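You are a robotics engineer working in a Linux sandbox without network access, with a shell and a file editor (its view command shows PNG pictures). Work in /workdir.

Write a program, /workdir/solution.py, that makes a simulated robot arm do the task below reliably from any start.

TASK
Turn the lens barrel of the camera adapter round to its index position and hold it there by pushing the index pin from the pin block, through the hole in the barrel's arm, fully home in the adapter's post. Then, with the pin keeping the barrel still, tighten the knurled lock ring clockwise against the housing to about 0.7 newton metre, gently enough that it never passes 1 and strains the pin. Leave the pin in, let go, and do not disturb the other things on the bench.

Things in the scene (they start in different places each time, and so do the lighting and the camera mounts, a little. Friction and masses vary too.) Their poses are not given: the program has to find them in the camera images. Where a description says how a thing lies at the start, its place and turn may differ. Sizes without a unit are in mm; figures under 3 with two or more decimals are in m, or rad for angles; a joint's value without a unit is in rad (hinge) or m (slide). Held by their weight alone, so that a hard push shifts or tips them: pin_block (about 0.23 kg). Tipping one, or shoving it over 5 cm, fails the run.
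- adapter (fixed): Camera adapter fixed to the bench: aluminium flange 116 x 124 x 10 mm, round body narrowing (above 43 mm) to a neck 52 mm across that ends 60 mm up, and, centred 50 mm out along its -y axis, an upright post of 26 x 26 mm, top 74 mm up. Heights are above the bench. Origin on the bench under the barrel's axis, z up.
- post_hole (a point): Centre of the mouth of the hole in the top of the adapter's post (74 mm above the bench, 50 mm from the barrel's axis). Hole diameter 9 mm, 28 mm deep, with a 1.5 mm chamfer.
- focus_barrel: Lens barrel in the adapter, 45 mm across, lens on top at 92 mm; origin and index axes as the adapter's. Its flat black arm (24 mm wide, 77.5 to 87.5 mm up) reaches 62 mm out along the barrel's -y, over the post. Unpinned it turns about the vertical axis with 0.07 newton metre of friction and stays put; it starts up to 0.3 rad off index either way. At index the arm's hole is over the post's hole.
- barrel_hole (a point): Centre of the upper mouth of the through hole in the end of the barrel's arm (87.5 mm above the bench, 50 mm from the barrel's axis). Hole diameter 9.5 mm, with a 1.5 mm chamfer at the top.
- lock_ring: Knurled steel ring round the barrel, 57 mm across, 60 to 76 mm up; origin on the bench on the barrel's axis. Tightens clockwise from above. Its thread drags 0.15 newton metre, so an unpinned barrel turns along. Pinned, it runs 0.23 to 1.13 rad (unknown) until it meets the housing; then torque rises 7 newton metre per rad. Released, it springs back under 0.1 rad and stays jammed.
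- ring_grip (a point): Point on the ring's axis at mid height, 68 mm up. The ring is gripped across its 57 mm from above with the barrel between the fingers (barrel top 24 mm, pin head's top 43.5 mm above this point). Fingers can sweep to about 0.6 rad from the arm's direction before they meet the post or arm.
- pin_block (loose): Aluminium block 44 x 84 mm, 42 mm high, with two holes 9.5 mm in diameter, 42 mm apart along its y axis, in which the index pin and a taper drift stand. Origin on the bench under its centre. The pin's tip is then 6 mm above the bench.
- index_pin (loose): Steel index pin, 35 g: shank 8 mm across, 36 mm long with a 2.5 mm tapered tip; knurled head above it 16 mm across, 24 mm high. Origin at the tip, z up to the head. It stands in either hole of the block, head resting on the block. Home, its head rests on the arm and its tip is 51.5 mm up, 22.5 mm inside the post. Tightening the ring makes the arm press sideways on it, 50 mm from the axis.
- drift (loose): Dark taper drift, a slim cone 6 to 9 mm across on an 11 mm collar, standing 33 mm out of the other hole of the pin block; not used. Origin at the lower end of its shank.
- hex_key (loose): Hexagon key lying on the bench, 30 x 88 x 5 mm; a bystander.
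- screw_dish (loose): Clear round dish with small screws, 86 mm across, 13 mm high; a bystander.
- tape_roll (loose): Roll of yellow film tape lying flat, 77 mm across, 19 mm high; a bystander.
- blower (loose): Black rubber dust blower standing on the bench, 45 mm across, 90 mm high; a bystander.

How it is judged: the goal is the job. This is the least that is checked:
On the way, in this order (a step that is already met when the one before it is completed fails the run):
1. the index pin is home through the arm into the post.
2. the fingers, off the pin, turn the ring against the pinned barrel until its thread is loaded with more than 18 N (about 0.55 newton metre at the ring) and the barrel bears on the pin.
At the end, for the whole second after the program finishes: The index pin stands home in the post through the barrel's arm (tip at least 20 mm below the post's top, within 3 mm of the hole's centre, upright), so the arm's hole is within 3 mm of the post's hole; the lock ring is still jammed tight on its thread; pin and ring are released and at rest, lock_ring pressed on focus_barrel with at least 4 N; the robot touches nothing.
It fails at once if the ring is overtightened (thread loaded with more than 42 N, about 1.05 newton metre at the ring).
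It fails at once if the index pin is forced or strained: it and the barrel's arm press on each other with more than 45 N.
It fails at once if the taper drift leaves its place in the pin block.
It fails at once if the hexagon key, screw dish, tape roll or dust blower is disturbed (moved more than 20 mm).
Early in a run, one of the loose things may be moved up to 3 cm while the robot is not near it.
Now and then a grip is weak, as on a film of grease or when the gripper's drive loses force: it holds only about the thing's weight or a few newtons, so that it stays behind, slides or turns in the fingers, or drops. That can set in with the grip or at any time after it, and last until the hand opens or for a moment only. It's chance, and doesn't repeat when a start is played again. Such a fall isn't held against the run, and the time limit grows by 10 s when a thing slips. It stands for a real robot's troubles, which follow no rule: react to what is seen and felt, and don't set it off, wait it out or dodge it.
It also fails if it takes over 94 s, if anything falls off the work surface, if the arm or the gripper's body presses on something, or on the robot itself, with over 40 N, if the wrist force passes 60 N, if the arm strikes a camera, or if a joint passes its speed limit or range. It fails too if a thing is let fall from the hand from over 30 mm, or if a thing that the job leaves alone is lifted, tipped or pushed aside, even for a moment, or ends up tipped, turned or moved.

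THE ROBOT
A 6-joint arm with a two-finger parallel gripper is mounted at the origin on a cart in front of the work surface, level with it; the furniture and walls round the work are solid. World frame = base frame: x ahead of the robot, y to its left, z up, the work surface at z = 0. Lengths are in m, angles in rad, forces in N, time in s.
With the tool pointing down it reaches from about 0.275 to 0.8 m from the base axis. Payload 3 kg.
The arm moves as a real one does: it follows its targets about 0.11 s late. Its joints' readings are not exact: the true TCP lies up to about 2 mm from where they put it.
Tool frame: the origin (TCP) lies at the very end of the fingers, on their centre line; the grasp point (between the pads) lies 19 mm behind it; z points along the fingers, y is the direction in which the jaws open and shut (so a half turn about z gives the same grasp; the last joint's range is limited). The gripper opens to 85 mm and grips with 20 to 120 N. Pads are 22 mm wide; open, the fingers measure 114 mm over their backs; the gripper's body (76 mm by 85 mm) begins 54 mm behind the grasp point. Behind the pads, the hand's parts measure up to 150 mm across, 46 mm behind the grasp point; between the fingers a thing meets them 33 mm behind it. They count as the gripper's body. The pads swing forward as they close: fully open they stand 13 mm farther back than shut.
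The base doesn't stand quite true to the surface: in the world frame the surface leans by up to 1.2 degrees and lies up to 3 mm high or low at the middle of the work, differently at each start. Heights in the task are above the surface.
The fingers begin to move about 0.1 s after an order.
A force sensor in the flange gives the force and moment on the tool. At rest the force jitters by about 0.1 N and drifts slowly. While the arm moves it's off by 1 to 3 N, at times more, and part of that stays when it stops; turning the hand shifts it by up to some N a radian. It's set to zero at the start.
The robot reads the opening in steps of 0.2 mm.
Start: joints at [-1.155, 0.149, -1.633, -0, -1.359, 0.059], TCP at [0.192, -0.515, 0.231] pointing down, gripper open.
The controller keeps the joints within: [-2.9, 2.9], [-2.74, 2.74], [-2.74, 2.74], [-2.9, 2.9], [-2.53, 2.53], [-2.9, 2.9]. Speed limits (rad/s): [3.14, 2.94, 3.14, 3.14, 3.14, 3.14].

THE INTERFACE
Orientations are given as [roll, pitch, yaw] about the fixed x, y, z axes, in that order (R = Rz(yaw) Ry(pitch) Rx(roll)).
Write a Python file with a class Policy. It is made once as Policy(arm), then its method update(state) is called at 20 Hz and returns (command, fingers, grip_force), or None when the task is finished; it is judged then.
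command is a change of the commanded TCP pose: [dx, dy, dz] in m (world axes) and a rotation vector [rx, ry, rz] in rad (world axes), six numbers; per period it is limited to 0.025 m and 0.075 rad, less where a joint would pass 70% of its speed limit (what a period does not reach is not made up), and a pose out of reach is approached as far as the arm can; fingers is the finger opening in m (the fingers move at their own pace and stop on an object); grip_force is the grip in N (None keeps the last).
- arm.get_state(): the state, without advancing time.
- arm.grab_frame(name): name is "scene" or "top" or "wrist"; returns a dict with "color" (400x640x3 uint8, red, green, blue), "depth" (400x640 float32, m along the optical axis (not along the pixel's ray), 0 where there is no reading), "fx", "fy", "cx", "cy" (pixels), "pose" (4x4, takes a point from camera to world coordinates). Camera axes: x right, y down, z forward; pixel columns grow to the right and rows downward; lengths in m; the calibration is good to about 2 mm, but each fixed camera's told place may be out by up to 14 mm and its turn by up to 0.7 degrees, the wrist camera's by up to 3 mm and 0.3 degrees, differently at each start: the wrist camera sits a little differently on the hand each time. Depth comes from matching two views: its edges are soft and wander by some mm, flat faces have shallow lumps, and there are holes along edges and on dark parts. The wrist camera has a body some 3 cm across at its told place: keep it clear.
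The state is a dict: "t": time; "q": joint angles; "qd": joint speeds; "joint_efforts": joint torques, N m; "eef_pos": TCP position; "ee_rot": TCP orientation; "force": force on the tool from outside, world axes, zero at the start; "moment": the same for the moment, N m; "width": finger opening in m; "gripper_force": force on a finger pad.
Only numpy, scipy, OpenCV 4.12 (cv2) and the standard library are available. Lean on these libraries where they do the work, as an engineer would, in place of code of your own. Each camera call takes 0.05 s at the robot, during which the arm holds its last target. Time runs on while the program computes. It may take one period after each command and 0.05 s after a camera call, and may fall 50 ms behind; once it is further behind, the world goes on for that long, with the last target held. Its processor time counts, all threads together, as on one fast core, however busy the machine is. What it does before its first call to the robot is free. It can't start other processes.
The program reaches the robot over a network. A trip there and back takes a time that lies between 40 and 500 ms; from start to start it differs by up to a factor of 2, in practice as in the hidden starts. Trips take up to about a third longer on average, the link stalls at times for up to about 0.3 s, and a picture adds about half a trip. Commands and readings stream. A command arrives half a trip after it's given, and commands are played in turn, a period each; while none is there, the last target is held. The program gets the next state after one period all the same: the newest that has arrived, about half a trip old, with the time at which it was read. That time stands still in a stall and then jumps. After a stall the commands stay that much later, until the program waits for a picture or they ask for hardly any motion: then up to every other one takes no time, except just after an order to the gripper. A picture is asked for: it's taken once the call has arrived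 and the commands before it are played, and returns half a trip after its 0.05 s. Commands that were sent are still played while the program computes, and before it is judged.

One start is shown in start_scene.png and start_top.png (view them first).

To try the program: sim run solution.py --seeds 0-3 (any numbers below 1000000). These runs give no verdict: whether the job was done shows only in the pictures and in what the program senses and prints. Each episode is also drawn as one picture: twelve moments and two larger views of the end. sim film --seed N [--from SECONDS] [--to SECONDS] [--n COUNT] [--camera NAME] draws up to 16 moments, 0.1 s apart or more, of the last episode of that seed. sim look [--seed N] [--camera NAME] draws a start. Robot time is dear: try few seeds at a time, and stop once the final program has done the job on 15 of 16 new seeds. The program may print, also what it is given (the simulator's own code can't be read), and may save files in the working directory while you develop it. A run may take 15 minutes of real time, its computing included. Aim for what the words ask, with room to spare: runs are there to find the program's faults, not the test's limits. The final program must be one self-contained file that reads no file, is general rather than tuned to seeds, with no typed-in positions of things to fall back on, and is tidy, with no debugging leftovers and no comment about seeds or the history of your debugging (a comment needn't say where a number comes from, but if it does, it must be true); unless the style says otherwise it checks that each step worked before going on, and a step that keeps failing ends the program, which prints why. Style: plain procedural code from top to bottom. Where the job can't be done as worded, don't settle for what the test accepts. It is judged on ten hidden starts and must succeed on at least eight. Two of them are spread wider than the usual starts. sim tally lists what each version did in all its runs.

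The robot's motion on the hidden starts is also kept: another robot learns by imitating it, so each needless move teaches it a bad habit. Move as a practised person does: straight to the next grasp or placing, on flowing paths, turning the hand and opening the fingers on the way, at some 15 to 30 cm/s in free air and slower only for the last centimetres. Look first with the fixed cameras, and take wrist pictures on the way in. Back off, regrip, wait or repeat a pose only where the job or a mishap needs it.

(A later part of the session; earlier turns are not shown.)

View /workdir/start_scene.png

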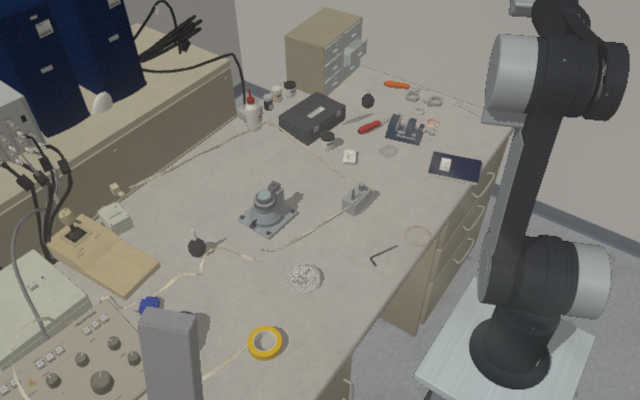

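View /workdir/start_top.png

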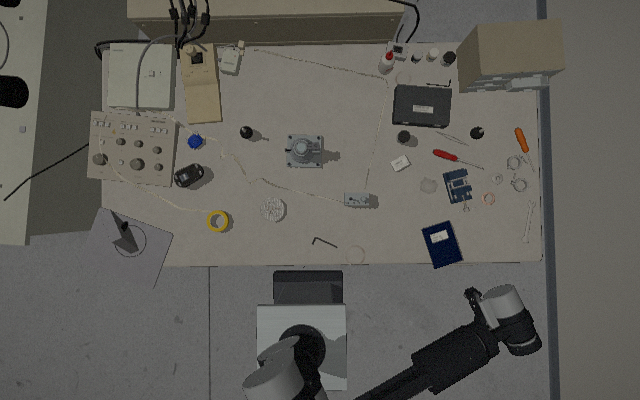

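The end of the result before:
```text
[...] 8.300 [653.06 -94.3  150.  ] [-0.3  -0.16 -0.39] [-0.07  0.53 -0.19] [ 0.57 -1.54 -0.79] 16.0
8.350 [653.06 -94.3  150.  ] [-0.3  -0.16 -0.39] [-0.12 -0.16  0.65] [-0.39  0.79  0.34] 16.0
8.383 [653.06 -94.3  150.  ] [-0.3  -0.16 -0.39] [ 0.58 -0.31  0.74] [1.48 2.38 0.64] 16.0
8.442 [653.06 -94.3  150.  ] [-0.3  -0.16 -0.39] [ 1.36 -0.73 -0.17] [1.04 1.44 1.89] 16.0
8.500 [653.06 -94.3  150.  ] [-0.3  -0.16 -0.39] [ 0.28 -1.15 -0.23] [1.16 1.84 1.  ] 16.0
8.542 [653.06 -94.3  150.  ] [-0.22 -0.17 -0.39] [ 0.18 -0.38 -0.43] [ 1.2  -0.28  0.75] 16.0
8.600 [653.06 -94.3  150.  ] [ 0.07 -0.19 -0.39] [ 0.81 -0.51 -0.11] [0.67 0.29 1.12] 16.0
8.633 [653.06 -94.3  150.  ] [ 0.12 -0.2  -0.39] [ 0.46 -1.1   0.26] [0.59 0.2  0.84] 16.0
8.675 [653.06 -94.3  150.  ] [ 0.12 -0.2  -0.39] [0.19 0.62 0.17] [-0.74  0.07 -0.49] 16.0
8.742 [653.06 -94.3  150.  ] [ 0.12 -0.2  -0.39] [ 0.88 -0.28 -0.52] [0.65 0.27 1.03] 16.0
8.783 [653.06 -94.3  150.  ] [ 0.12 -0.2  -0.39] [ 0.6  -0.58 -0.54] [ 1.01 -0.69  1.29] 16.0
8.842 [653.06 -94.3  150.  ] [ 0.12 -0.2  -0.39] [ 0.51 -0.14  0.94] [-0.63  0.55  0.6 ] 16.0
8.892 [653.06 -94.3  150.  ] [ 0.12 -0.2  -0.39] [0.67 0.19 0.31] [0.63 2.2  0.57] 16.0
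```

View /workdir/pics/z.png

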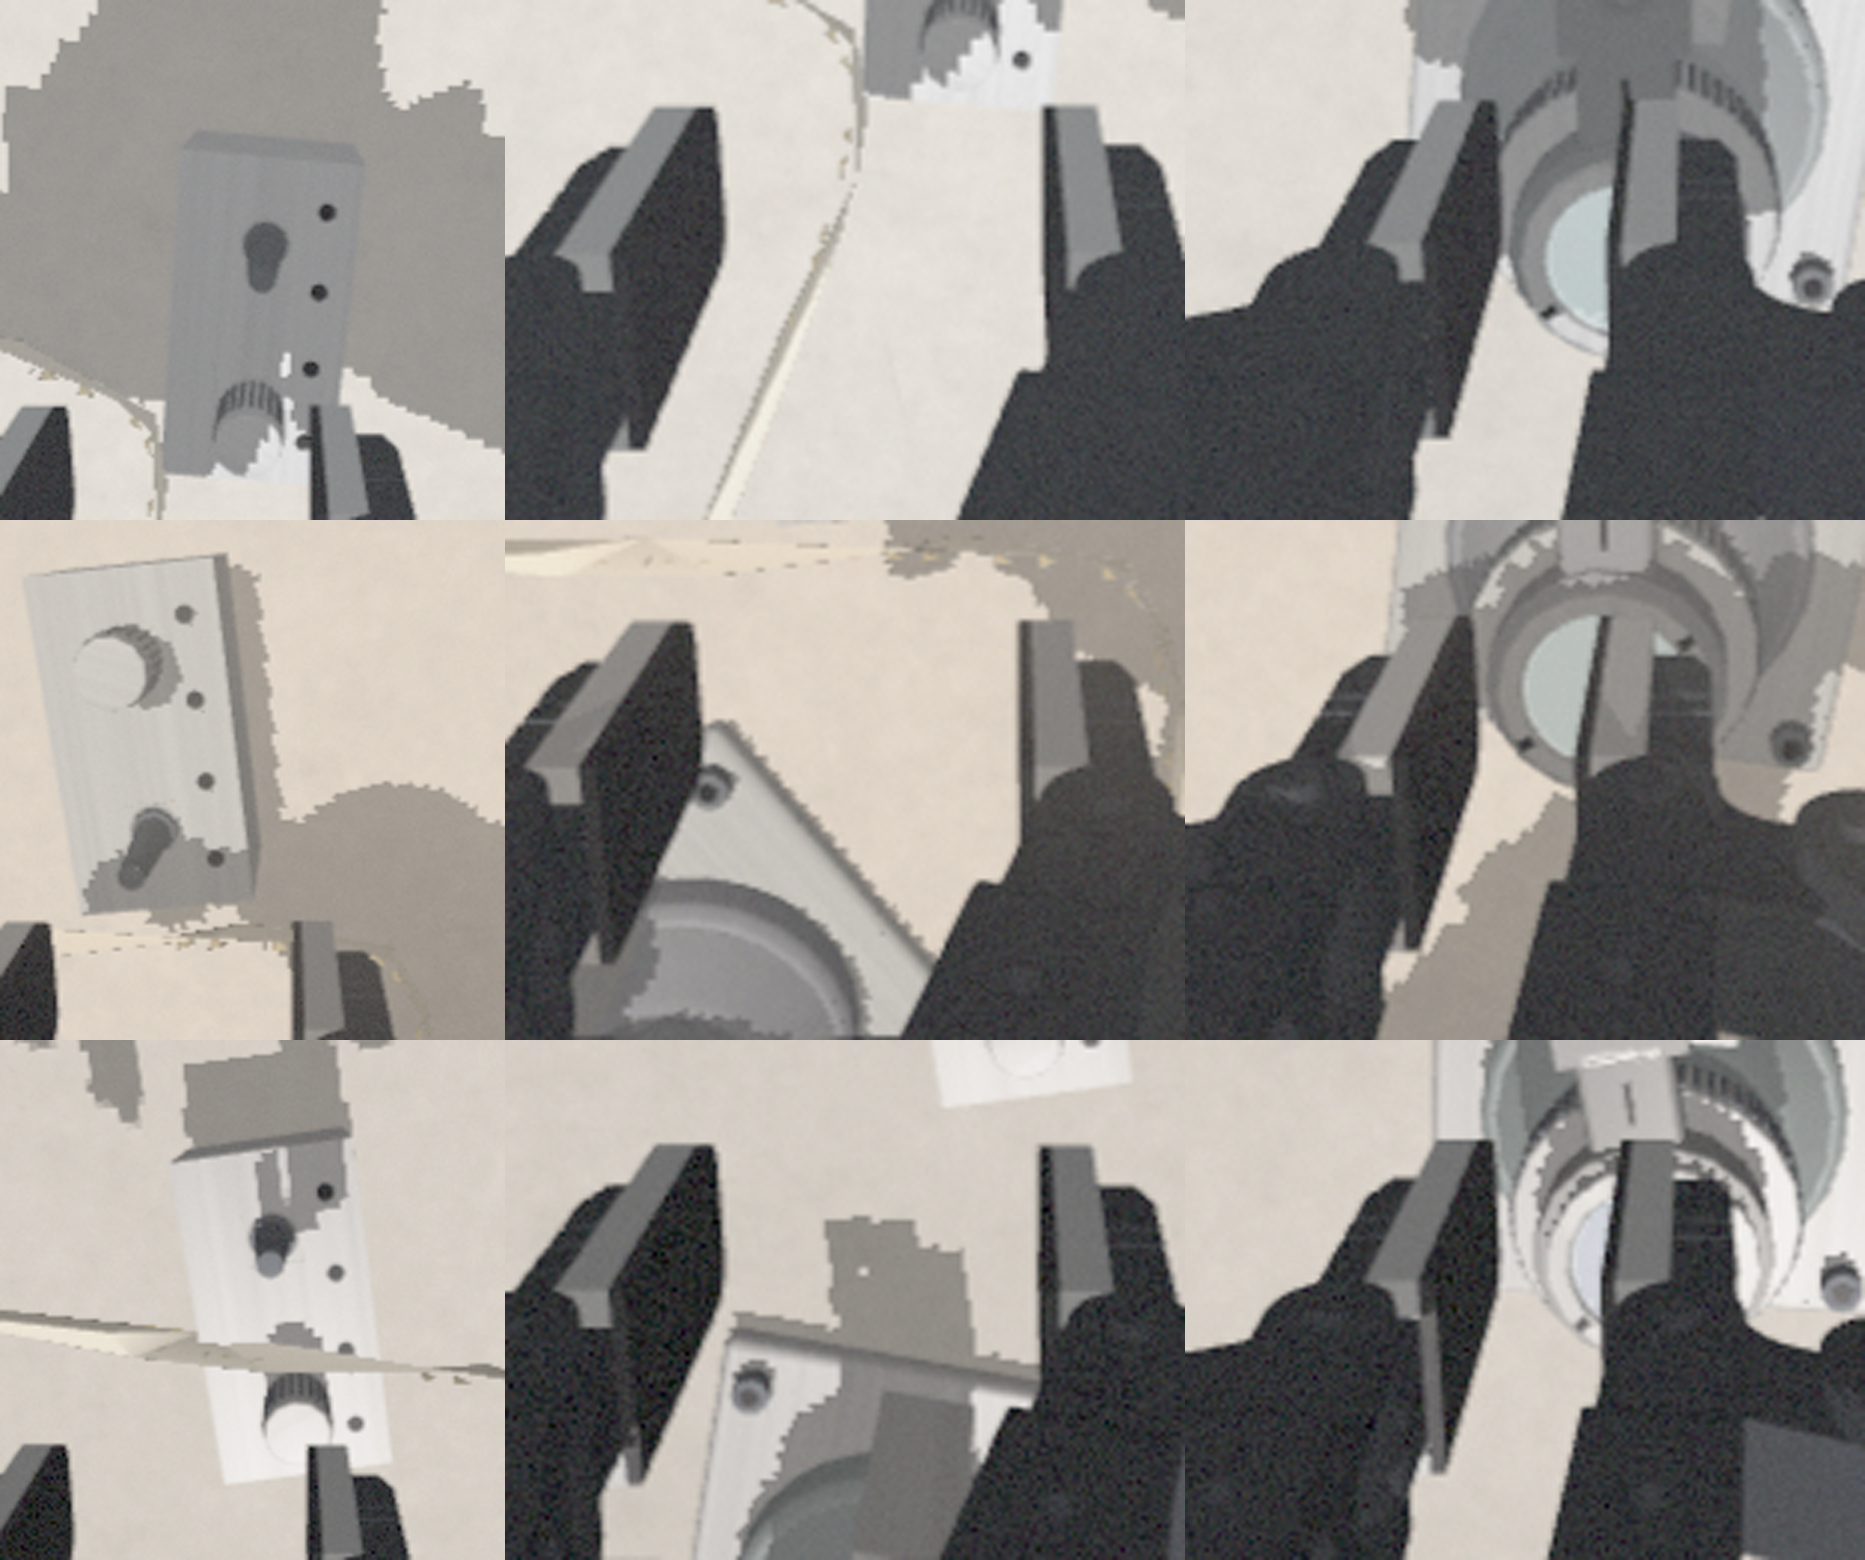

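```bash
cd /workdir/dev; cat > per.py <<'E'
import cv2
import numpy as np
from scipy import ndimage
from scipy.optimize import least_squares
from scipy.spatial.transform import Rotation
MM=1e-3
Z=np.array([0,0,1.])
def carry(T,p): return p@T[:3,:3].T+T[:3,3]
def pose(R,p):
    T=np.eye(4); T[:3,:3]=R; T[:3,3]=p; return T
def spin(a): return Rotation.from_rotvec([0,0,a]).as_matrix()
def flat(x,y,a): return pose(spin(a),[x,y,0])
def make_view(frame,cam=None):
    cam=frame['pose'] if cam is None else cam
    d=frame['depth']; v,u=np.indices(d.shape)
    P=carry(cam,np.stack([(u-frame['cx'])/frame['fx']*d,(v-frame['cy'])/frame['fy']*d,d],-1))
    ok=d>0
    S=P[::4,::4][ok[::4,::4]]; S=S[(abs(S[:,2])<0.05)&(np.hypot(S[:,0],S[:,1])>0.27)&(np.hypot(S[:,0],S[:,1])<0.85)]
    A=np.c_[S[:,:2],np.ones(len(S))]; c=np.array([0,0,np.median(S[:,2])])
    for tol in (0.02,0.01,0.005,0.003):
        m=abs(S[:,2]-A@c)<tol; c=np.linalg.lstsq(A[m],S[m,2],rcond=None)[0]
    bench=pose(Rotation.from_rotvec([c[1],-c[0],0]).as_matrix(),[0,0,c[2]])
    inv=np.linalg.inv(bench)
    return dict(frame,bench=bench,pose=inv@cam,points=carry(inv,P),ok=ok,log=np.log(frame['color'].astype(np.float32)+12))
def project(view,p):
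    c=carry(np.linalg.inv(view['pose']),p)
    return c[...,:2]/c[...,2:]*[view['fx'],view['fy']]+[view['cx'],view['cy']]
def strokes(*corners,step=2):
    c=np.array(corners,float); out=[]
    for a,b in zip(c[:-1],c[1:]):
        p=np.linspace(a,b,max(2,int(np.linalg.norm(b-a)/step)+1)); out.append(np.stack([p[:-1],p[1:]],1))
    return np.vstack(out)*MM
def rect(x0,x1,y0,y1,z,step=2): return strokes((x0,y0,z),(x1,y0,z),(x1,y1,z),(x0,y1,z),(x0,y0,z),step=step)
def circle(r,z,y=0,n=40):
    a=np.linspace(0,2*np.pi,n+1); return strokes(*np.c_[r*np.cos(a),y+r*np.sin(a),np.full(n+1,z)],step=99)
def sample(img,uv):
    uv=uv.astype(np.float32); return cv2.remap(img,uv[...,0],uv[...,1],cv2.INTER_LINEAR,borderMode=cv2.BORDER_REPLICATE)
def fit_edges(view,model,x,scale,passes):
    x0=x=np.array(x,float)
    height=np.where(view['ok'],view['points'][...,2],np.nan).astype(np.float32)
    height=np.where(view['ok'],height,cv2.dilate(np.nan_to_num(height),np.ones((3,3))))
    for kind,reach in passes:
        S=model(x); ends=project(view,S); mid=ends.mean(1); t=ends[:,1]-ends[:,0]
        n=np.c_[-t[:,1],t[:,0]]/np.linalg.norm(t,axis=1,keepdims=True)
        s=np.arange(-reach-1,reach+1.01,0.25); uv=mid[:,None]+n[:,None]*s[:,None]
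        level=S[:,:,2].mean(1)[:,None]
        h=sample(height,uv)
        if kind=='depth':
            prof=np.clip((level-h)/0.008,0,1)[...,None]; least=0.15
        else:
            prof=sample(view['log'],uv); least=0.06
        g=np.linalg.norm(prof[:,6:]-prof[:,:-6],axis=2); s=s[3:-3]
        k=(g*np.exp(-0.5*(s/reach)**2)).argmax(1); i=np.arange(len(k))
        w=np.clip(g-0.6*g[i,k][:,None],0,None)*(abs(s-s[k][:,None])<1.1)
        off=(w*s).sum(1)/(w.sum(1)+1e-9)
        seen=(h[:,len(s)//2+3]<level[:,0]+0.005)&(mid>2).all(1)&(mid<[637,397]).all(1)
        if kind=='free': seen[:]=True
        use=seen&(g[i,k]>least)&(k>0)&(k<len(s)-1)
        goal=(mid+n*off[:,None])[use]; nn=n[use]
        def res(y): return np.r_[((project(view,model(y)[use].mean(1))-goal)*nn).sum(1),0.3*(y-x0)/scale]
        r=least_squares(res,x,x_scale=scale,loss='cauchy',f_scale=reach/5,max_nfev=12,ftol=1e-4); x=r.x
    e=r.fun[:use.sum()]
    return x,(abs(e)<0.7).sum()/max(seen.sum(),1),(use,e,goal)
PASSES=[('depth',8),('depth',4),('colour',2.5),('colour',1.5)]
FIXED=np.vstack([rect(-58,58,-62,62,10,4),rect(-13,13,-63,-37,74,1.5),circle(28.5,76)])
BARREL=np.vstack([strokes((-12,-38,87.5),(-12,-62,87.5),(12,-62,87.5),(12,-38,87.5),step=1.5),circle(22.5,92)])
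def adapter(x): return np.vstack([carry(flat(*x[:3]),FIXED),carry(flat(x[0],x[1],x[3]),BARREL)])
def block(x): return np.vstack([carry(flat(*x[:3]),rect(-22,22,-42,42,42)),circle(8,66,n=30)+[x[3],x[4],0]])
def draw(view,S,dbg=None,sc=5,half=(80,65)):
    uv=project(view,S); c=uv.reshape(-1,2).mean(0).astype(int); x0=int(np.clip(c[0]-half[0],0,640-2*half[0])); y0=int(np.clip(c[1]-half[1],0,400-2*half[1]))
    im=cv2.resize(np.uint8(255*(view['color'][y0:y0+2*half[1],x0:x0+2*half[0],::-1]/255.)**0.7),None,fx=sc,fy=sc,interpolation=cv2.INTER_CUBIC)
    for i,m in enumerate(uv.mean(1)):
        cv2.circle(im,tuple(np.round((m-[x0,y0]+.5)*sc-.5).astype(int)),1,(0,0,255) if dbg is None or dbg[0][i] else (255,0,0),-1)
    return im
E
cat > t1.py <<'E'
from per import *
import pickle,time
np.set_printoptions(precision=2,suppress=True,linewidth=200)
rows=[]
for k in range(3):
    d=pickle.load(open(f'../data/p1_{k}.pkl','rb')); r=[]
    for i in (3,4,5,6,7,8):
        t=time.time()
        v=make_view(d['pics'][i]); P=v['points'][v['ok']]; a=d['a']
        Q=P[(np.hypot(*(P[:,:2]-a[:2]).T)<0.09)&(P[:,2]>0.084)&(P[:,2]<0.1)]
        x=[a[0],a[1],a[2],a[2]]
        x,q,dbg=fit_edges(v,adapter,x,np.array([.01,.01,.3,.3]),[('depth',20),('depth',14)]+PASSES[:2]); xd=x
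        x,q,dbg=fit_edges(v,adapter,x,np.array([.01,.01,.3,.3]),PASSES[2:])
        t=time.time()-t
        m2=lambda y: adapter(y)+[0,0,y[4]]
        x2=fit_edges(v,m2,np.r_[x,0],np.array([.01,.01,.3,.3,.01]),PASSES[2:])[0]
        print(k,i,xd*1000,x*1000,round(q,2),carry(v['bench'],carry(flat(*x[:3]),np.array([0,-.05,.074])))*1000,round(x2[4]*1000,2),round(t,3))
        if i in(3,5,8): r.append(draw(v,adapter(x),dbg,4,(85,80)))
    rows.append(np.hstack(r))
cv2.imwrite('../pics/z.png',np.vstack(rows))
E
OMP_NUM_THREADS=1 python3 t1.py
```

View /workdir/pics/z.png

```text
0 3 [ 692.09 -137.39 -380.47 -262.8 ] [ 692.33 -136.46 -387.07 -252.76] 0.66 [ 673.3  -183.74   75.39] 1.14 0.078
0 4 [ 692.23 -137.83 -395.24 -262.1 ] [ 692.28 -136.54 -385.65 -250.22] 0.65 [ 673.31 -183.85   75.49] -0.04 0.064
0 5 [ 691.94 -137.75 -394.71 -255.29] [ 692.3  -136.55 -386.63 -250.8 ] 0.66 [ 673.29 -183.84   75.51] -0.16 0.058
0 6 [ 690.91 -138.13 -383.35 -250.3 ] [ 691.   -138.52 -393.59 -260.8 ] 0.53 [ 671.71 -185.9    75.51] 1.16 0.055
0 7 [ 691.25 -139.63 -390.13 -250.45] [ 691.51 -138.77 -387.26 -211.89] 0.5 [ 672.72 -186.37   75.55] -1.36 0.059
0 8 [ 692.06 -140.02 -379.5  -258.72] [ 691.76 -140.03 -389.25 -261.36] 0.55 [ 673.11 -187.46   75.6 ] -0.46 0.054
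1 3 [659.63 -97.57 376.75 520.3 ] [659.4  -97.18 361.39 524.85] 0.62 [ 678.27 -144.12   72.55] -1.06 0.065
1 4 [659.71 -97.52 370.15 514.28] [659.54 -97.15 357.57 520.66] 0.67 [ 678.23 -144.16   72.52] -1.43 0.051
1 5 [660.01 -97.69 366.52 514.69] [659.54 -97.13 357.57 521.69] 0.67 [ 678.23 -144.15   72.5 ] -1.53 0.056
1 6 [657.63 -97.65 371.64 530.67] [658.03 -97.62 358.37 522.86] 0.55 [ 676.79 -144.63   72.51] -1.63 0.05
1 7 [656.9  -99.09 349.47 535.18] [656.44 -97.98 358.43 512.63] 0.58 [ 675.26 -144.96   72.52] -1.51 0.055
1 8 [ 657.16 -100.46  378.    510.03] [ 656.32 -100.25  357.19  520.3 ] 0.59 [ 675.07 -147.19   72.58] -1.18 0.057
2 3 [ 653.87  -49.52 -335.01 -131.25] [ 654.82  -48.05 -346.73 -125.92] 0.61 [637.89 -96.26  71.96] -0.99 0.051
2 4 [ 653.79  -49.36 -318.39 -119.45] [ 654.29  -48.74 -339.15 -121.04] 0.68 [637.73 -97.1   72.04] -0.78 0.056
2 5 [ 654.11  -49.38 -325.76 -133.55] [ 654.41  -48.68 -338.45 -120.07] 0.68 [637.87 -97.06  72.08] -0.02 0.056
2 6 [ 652.24  -50.63 -315.64 -117.12] [ 653.15  -49.78 -334.02 -131.84] 0.61 [636.72 -98.05  72.02] 0.81 0.055
2 7 [ 652.77  -52.57 -326.64 -109.64] [ 652.91  -52.1  -335.12 -133.39] 0.54 [ 636.23 -100.36   71.99] -0.73 0.059
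2 8 [ 654.47  -53.05 -328.11 -123.07] [ 654.1   -53.06 -336.74 -128.64] 0.66 [ 637.24 -101.46   71.99] 0.47 0.058
```

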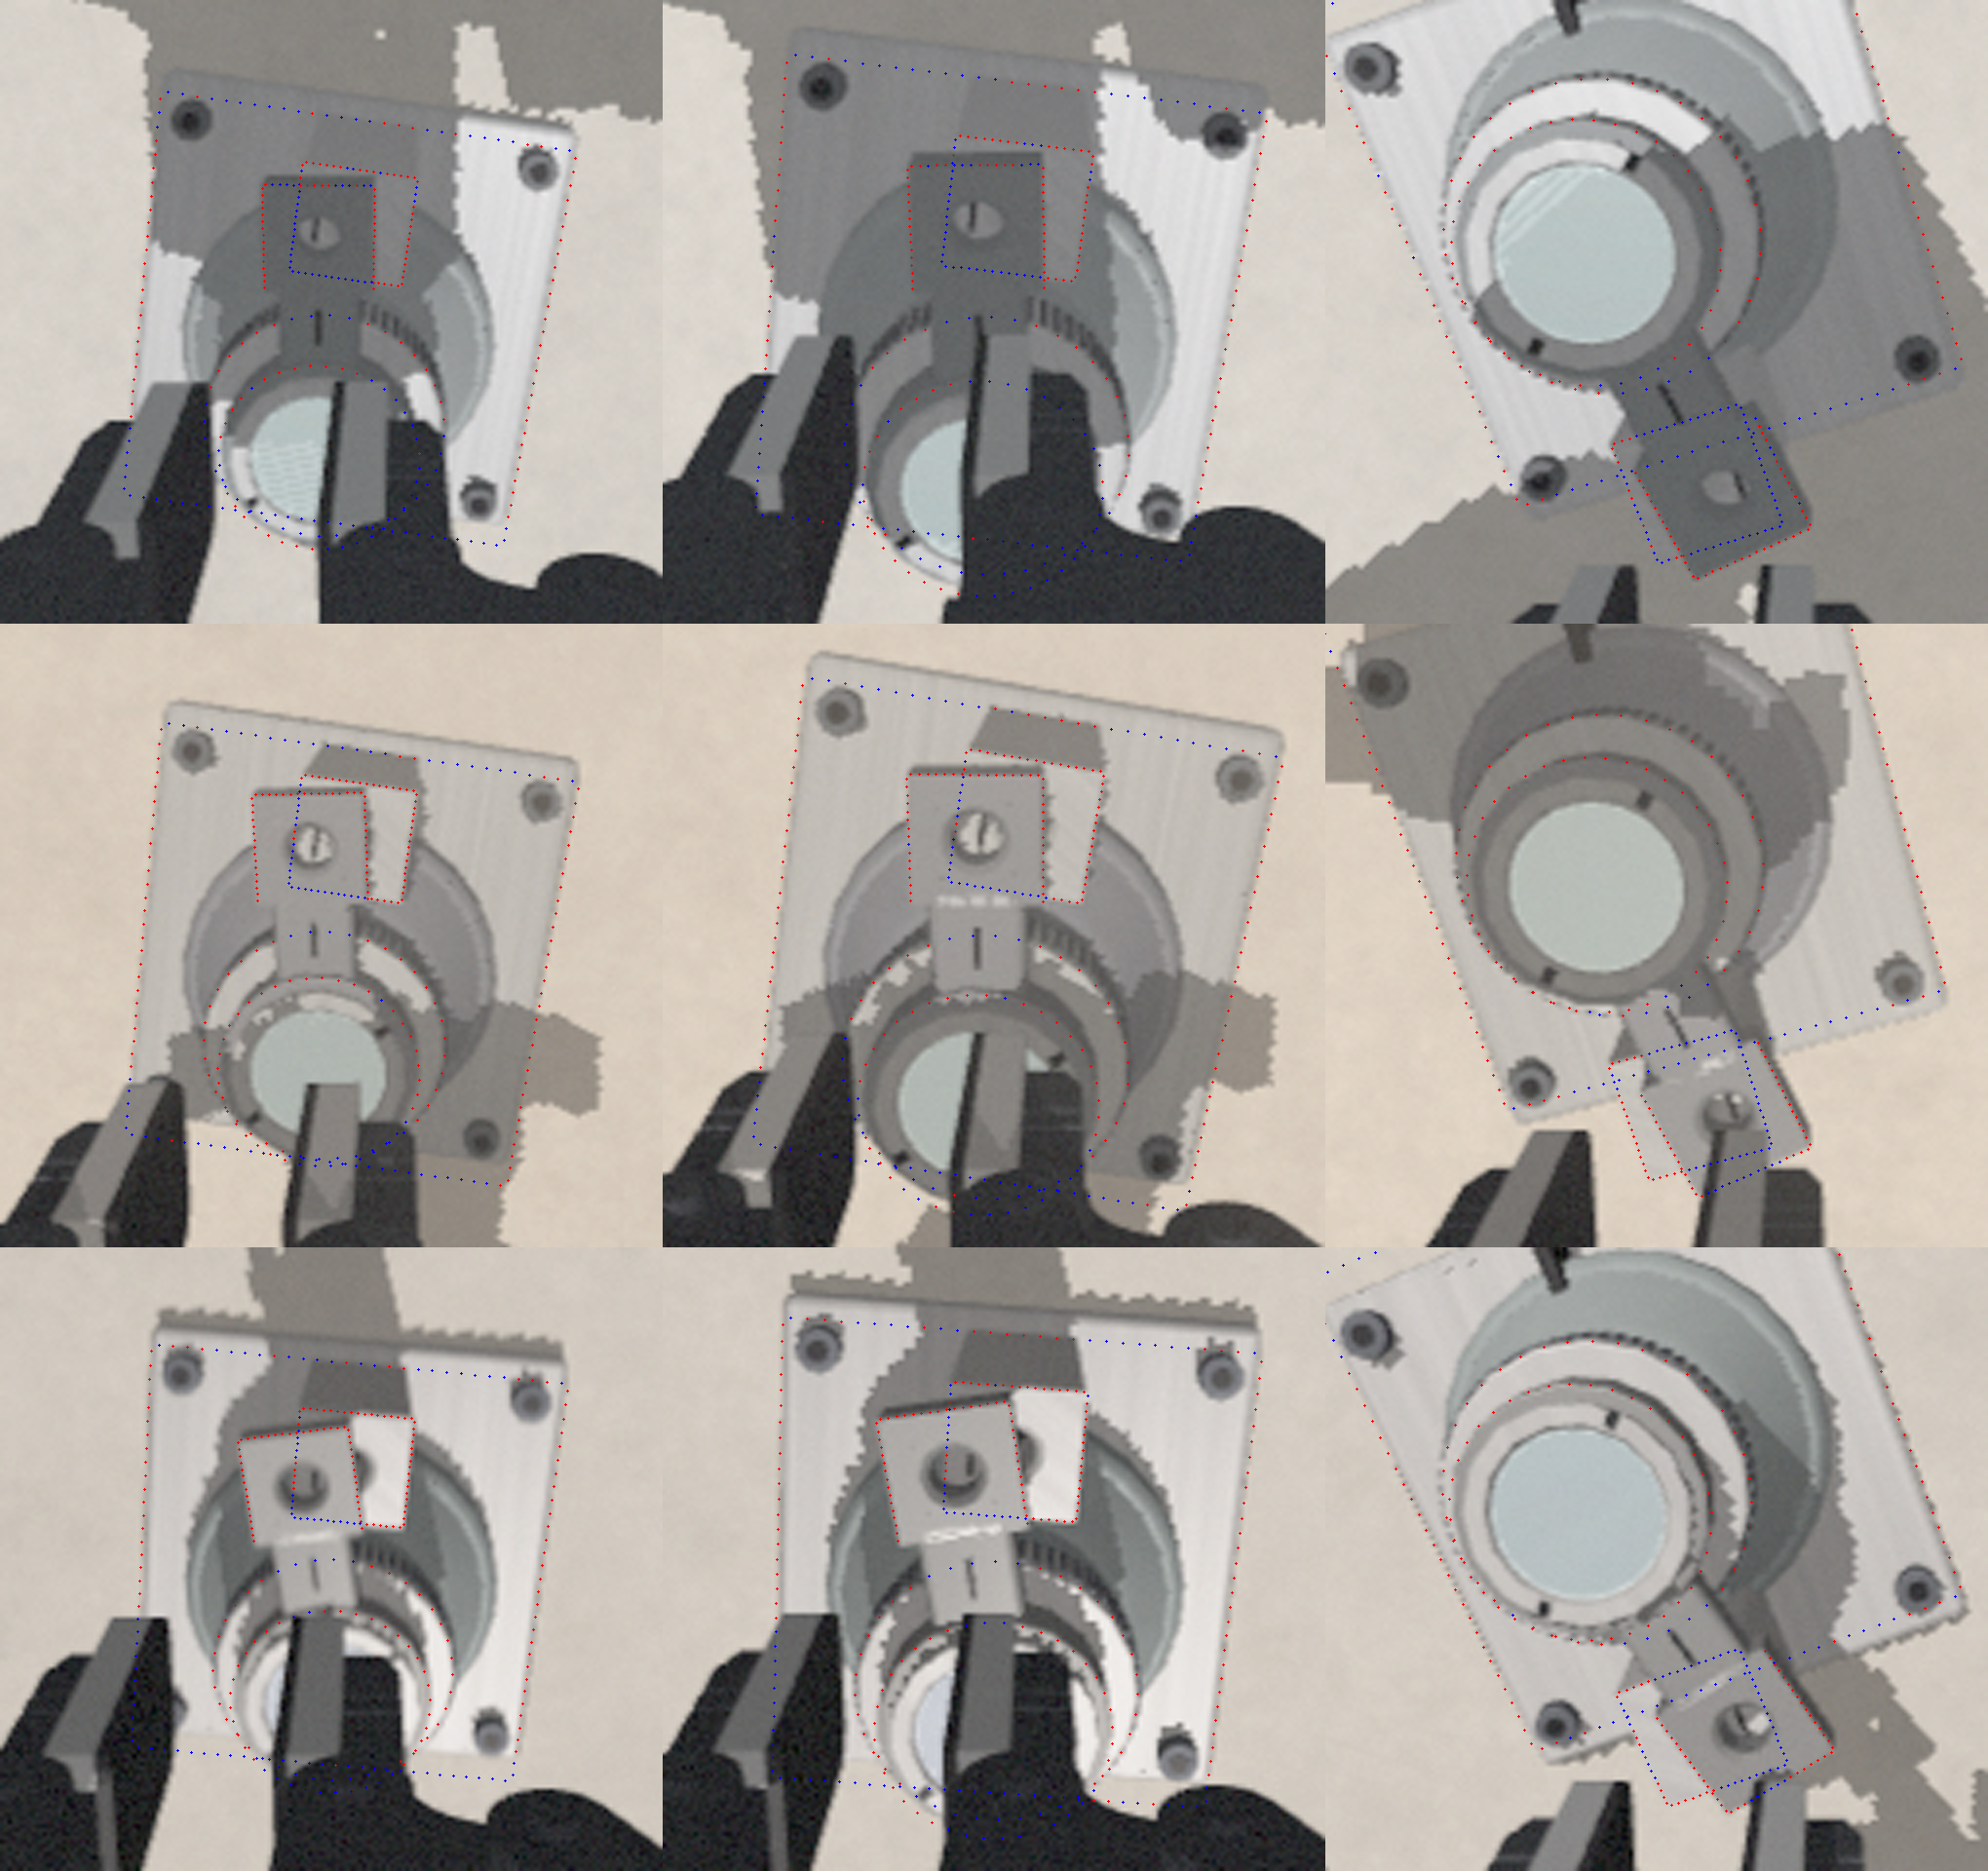

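```bash
cd /workdir/dev; cat > t2.py <<'E'
from per import *
import pickle,time
np.set_printoptions(precision=2,suppress=True,linewidth=200)
def parts(g):
    return dict(fl_far=strokes((-55,-68,10),(55,-68,10),step=4),fl_near=strokes((55,56,10),(-55,56,10),step=4),fl_r=strokes((58,-65,10),(58,53,10),step=4),fl_l=strokes((-58,53,10),(-58,-65,10),step=4),
     post_far=strokes((-13,-63,74),(13,-63,74),step=1.5),post_r=strokes((13,-63,74),(13,-37,74),step=1.5),post_l=strokes((-13,-37,74),(-13,-63,74),step=1.5),post_near=strokes((13,-37,74),(-13,-37,74),step=1.5),ring=circle(28.5,76),
     ),dict(arm_l=strokes((-12,-38,87.5),(-12,-62,87.5),step=1.5),arm_far=strokes((-12,-62,87.5),(12,-62,87.5),step=1.5),arm_r=strokes((12,-62,87.5),(12,-38,87.5),step=1.5),lens=circle(15,92),top=circle(21,92),hole=circle(6.25,87.5,-50,16))
F,B=parts(0); FF=np.vstack(list(F.values())); BB=np.vstack(list(B.values()))
lab=np.concatenate([[k]*len(v) for k,v in {**F,**B}.items()])
def adapter(x): return np.vstack([carry(flat(*x[:3]),FF),carry(flat(x[0],x[1],x[3]),BB)])
acc={};sl={10:[],74:[],87.5:[],92:[]}
for k in range(3):
    d=pickle.load(open(f'../data/p1_{k}.pkl','rb')); r=[]
    for i in (3,4,5,6,7,8):
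        v=make_view(d['pics'][i]); a=d['a']
        x=[a[0],a[1],a[2],a[2]]
        x,q,dbg=fit_edges(v,adapter,x,np.array([.01,.01,.3,.3]),[('depth',20),('depth',14)]+PASSES[:2]); xd=x
        x,q,dbg=fit_edges(v,adapter,x,np.array([.01,.01,.3,.3]),PASSES[2:])
        print(k,i,xd*1000,x*1000,round(q,2))
        for l,e in zip(lab[dbg[0]],dbg[1]): acc.setdefault(l,[]).append(e)
        for z in sl:
            g=np.arange(-75,75,0.15)*MM; X,Y=np.meshgrid(g,g)
            P=carry(flat(x[0],x[1],x[2] if z<80 else x[3]),np.stack([X,Y,0*X+z*MM],-1)); uv=project(v,P)
            im=sample(v['log'],uv).mean(2); gm=np.hypot(*np.gradient(im)); sl[z].append(gm)
for l in acc: print(l,len(acc[l]),np.percentile(acc[l],[25,50,75]))
ims=[]
for z in sl:
    im=cv2.cvtColor(np.uint8(np.clip(np.median(sl[z],0)*12000,0,255)),cv2.COLOR_GRAY2BGR)
    for t in range(-70,71,10):
        for s in range(-70,71,10): cv2.circle(im,(int((t+75)/.15),int((s+75)/.15)),2,(0,0,255) if s and t else (0,255,0),-1)
    ims.append(im)
cv2.imwrite('../pics/z.png',np.vstack([np.hstack(ims[:2]),np.hstack(ims[2:])]))
E
OMP_NUM_THREADS=1 python3 t2.py
```

View /workdir/pics/z.png

```text
0 3 [ 692.36 -137.23 -383.76 -268.16] [ 692.45 -136.35 -388.63 -254.39] 0.64
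0 4 [ 692.22 -137.35 -389.74 -260.32] [ 691.83 -137.74 -386.95 -247.9 ] 0.59
0 5 [ 692.01 -137.4  -392.95 -253.06] [ 691.86 -137.73 -387.37 -247.81] 0.6
0 6 [ 691.21 -138.   -383.37 -255.28] [ 691.08 -138.19 -390.93 -260.76] 0.56
0 7 [ 691.28 -139.36 -377.64 -248.5 ] [ 690.82 -138.62 -385.88 -205.48] 0.62
0 8 [ 692.19 -139.78 -383.65 -259.58] [ 691.72 -139.75 -389.19 -259.17] 0.67
1 3 [659.66 -97.29 367.88 511.75] [659.8  -97.81 358.13 519.84] 0.63
1 4 [659.4  -97.65 370.57 518.94] [659.64 -97.39 358.67 521.74] 0.67
1 5 [659.96 -97.41 364.6  515.08] [659.92 -97.78 356.35 520.43] 0.6
1 6 [657.69 -97.43 365.89 527.19] [657.8  -97.18 357.53 522.33] 0.64
1 7 [657.02 -98.31 367.39 523.64] [656.17 -98.27 364.37 519.56] 0.74
1 8 [ 657.18 -100.15  368.59  505.66] [ 656.22 -100.24  359.2   522.16] 0.73
2 3 [ 653.75  -49.2  -328.02 -127.37] [ 655.33  -48.14 -356.3  -136.01] 0.66
2 4 [ 654.04  -49.1  -321.87 -123.44] [ 654.71  -48.76 -348.55 -129.31] 0.7
2 5 [ 654.3   -49.1  -326.92 -136.14] [ 654.9   -48.72 -349.22 -129.59] 0.69
2 6 [ 652.45  -50.5  -323.36 -120.55] [ 653.43  -49.78 -338.2  -137.88] 0.56
2 7 [ 653.04  -52.37 -327.4  -114.47] [ 653.23  -52.11 -338.6  -139.85] 0.5
2 8 [ 654.47  -53.09 -325.44 -124.6 ] [ 654.03  -53.   -338.61 -126.68] 0.72
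fl_far 404 [-0.36 -0.05  0.33]
fl_near 230 [-0.16  0.29  0.86]
fl_r 467 [-0.42 -0.1   0.17]
fl_l 425 [-0.08  0.16  0.54]
post_far 236 [-0.11  0.38  1.07]
post_r 45 [-0.65 -0.01  0.59]
post_l 217 [-0.22 -0.04  0.11]
post_near 71 [-0.87 -0.34 -0.12]
ring 453 [-0.25  0.29  0.65]
arm_l 270 [-0.6  -0.14  0.02]
arm_far 256 [-0.99 -0.18  0.15]
arm_r 267 [-0.3  -0.09  0.02]
lens 443 [-0.34 -0.07  0.13]
top 451 [-1.24 -0.68  0.24]
hole 230 [0.18 0.64 1.16]
```

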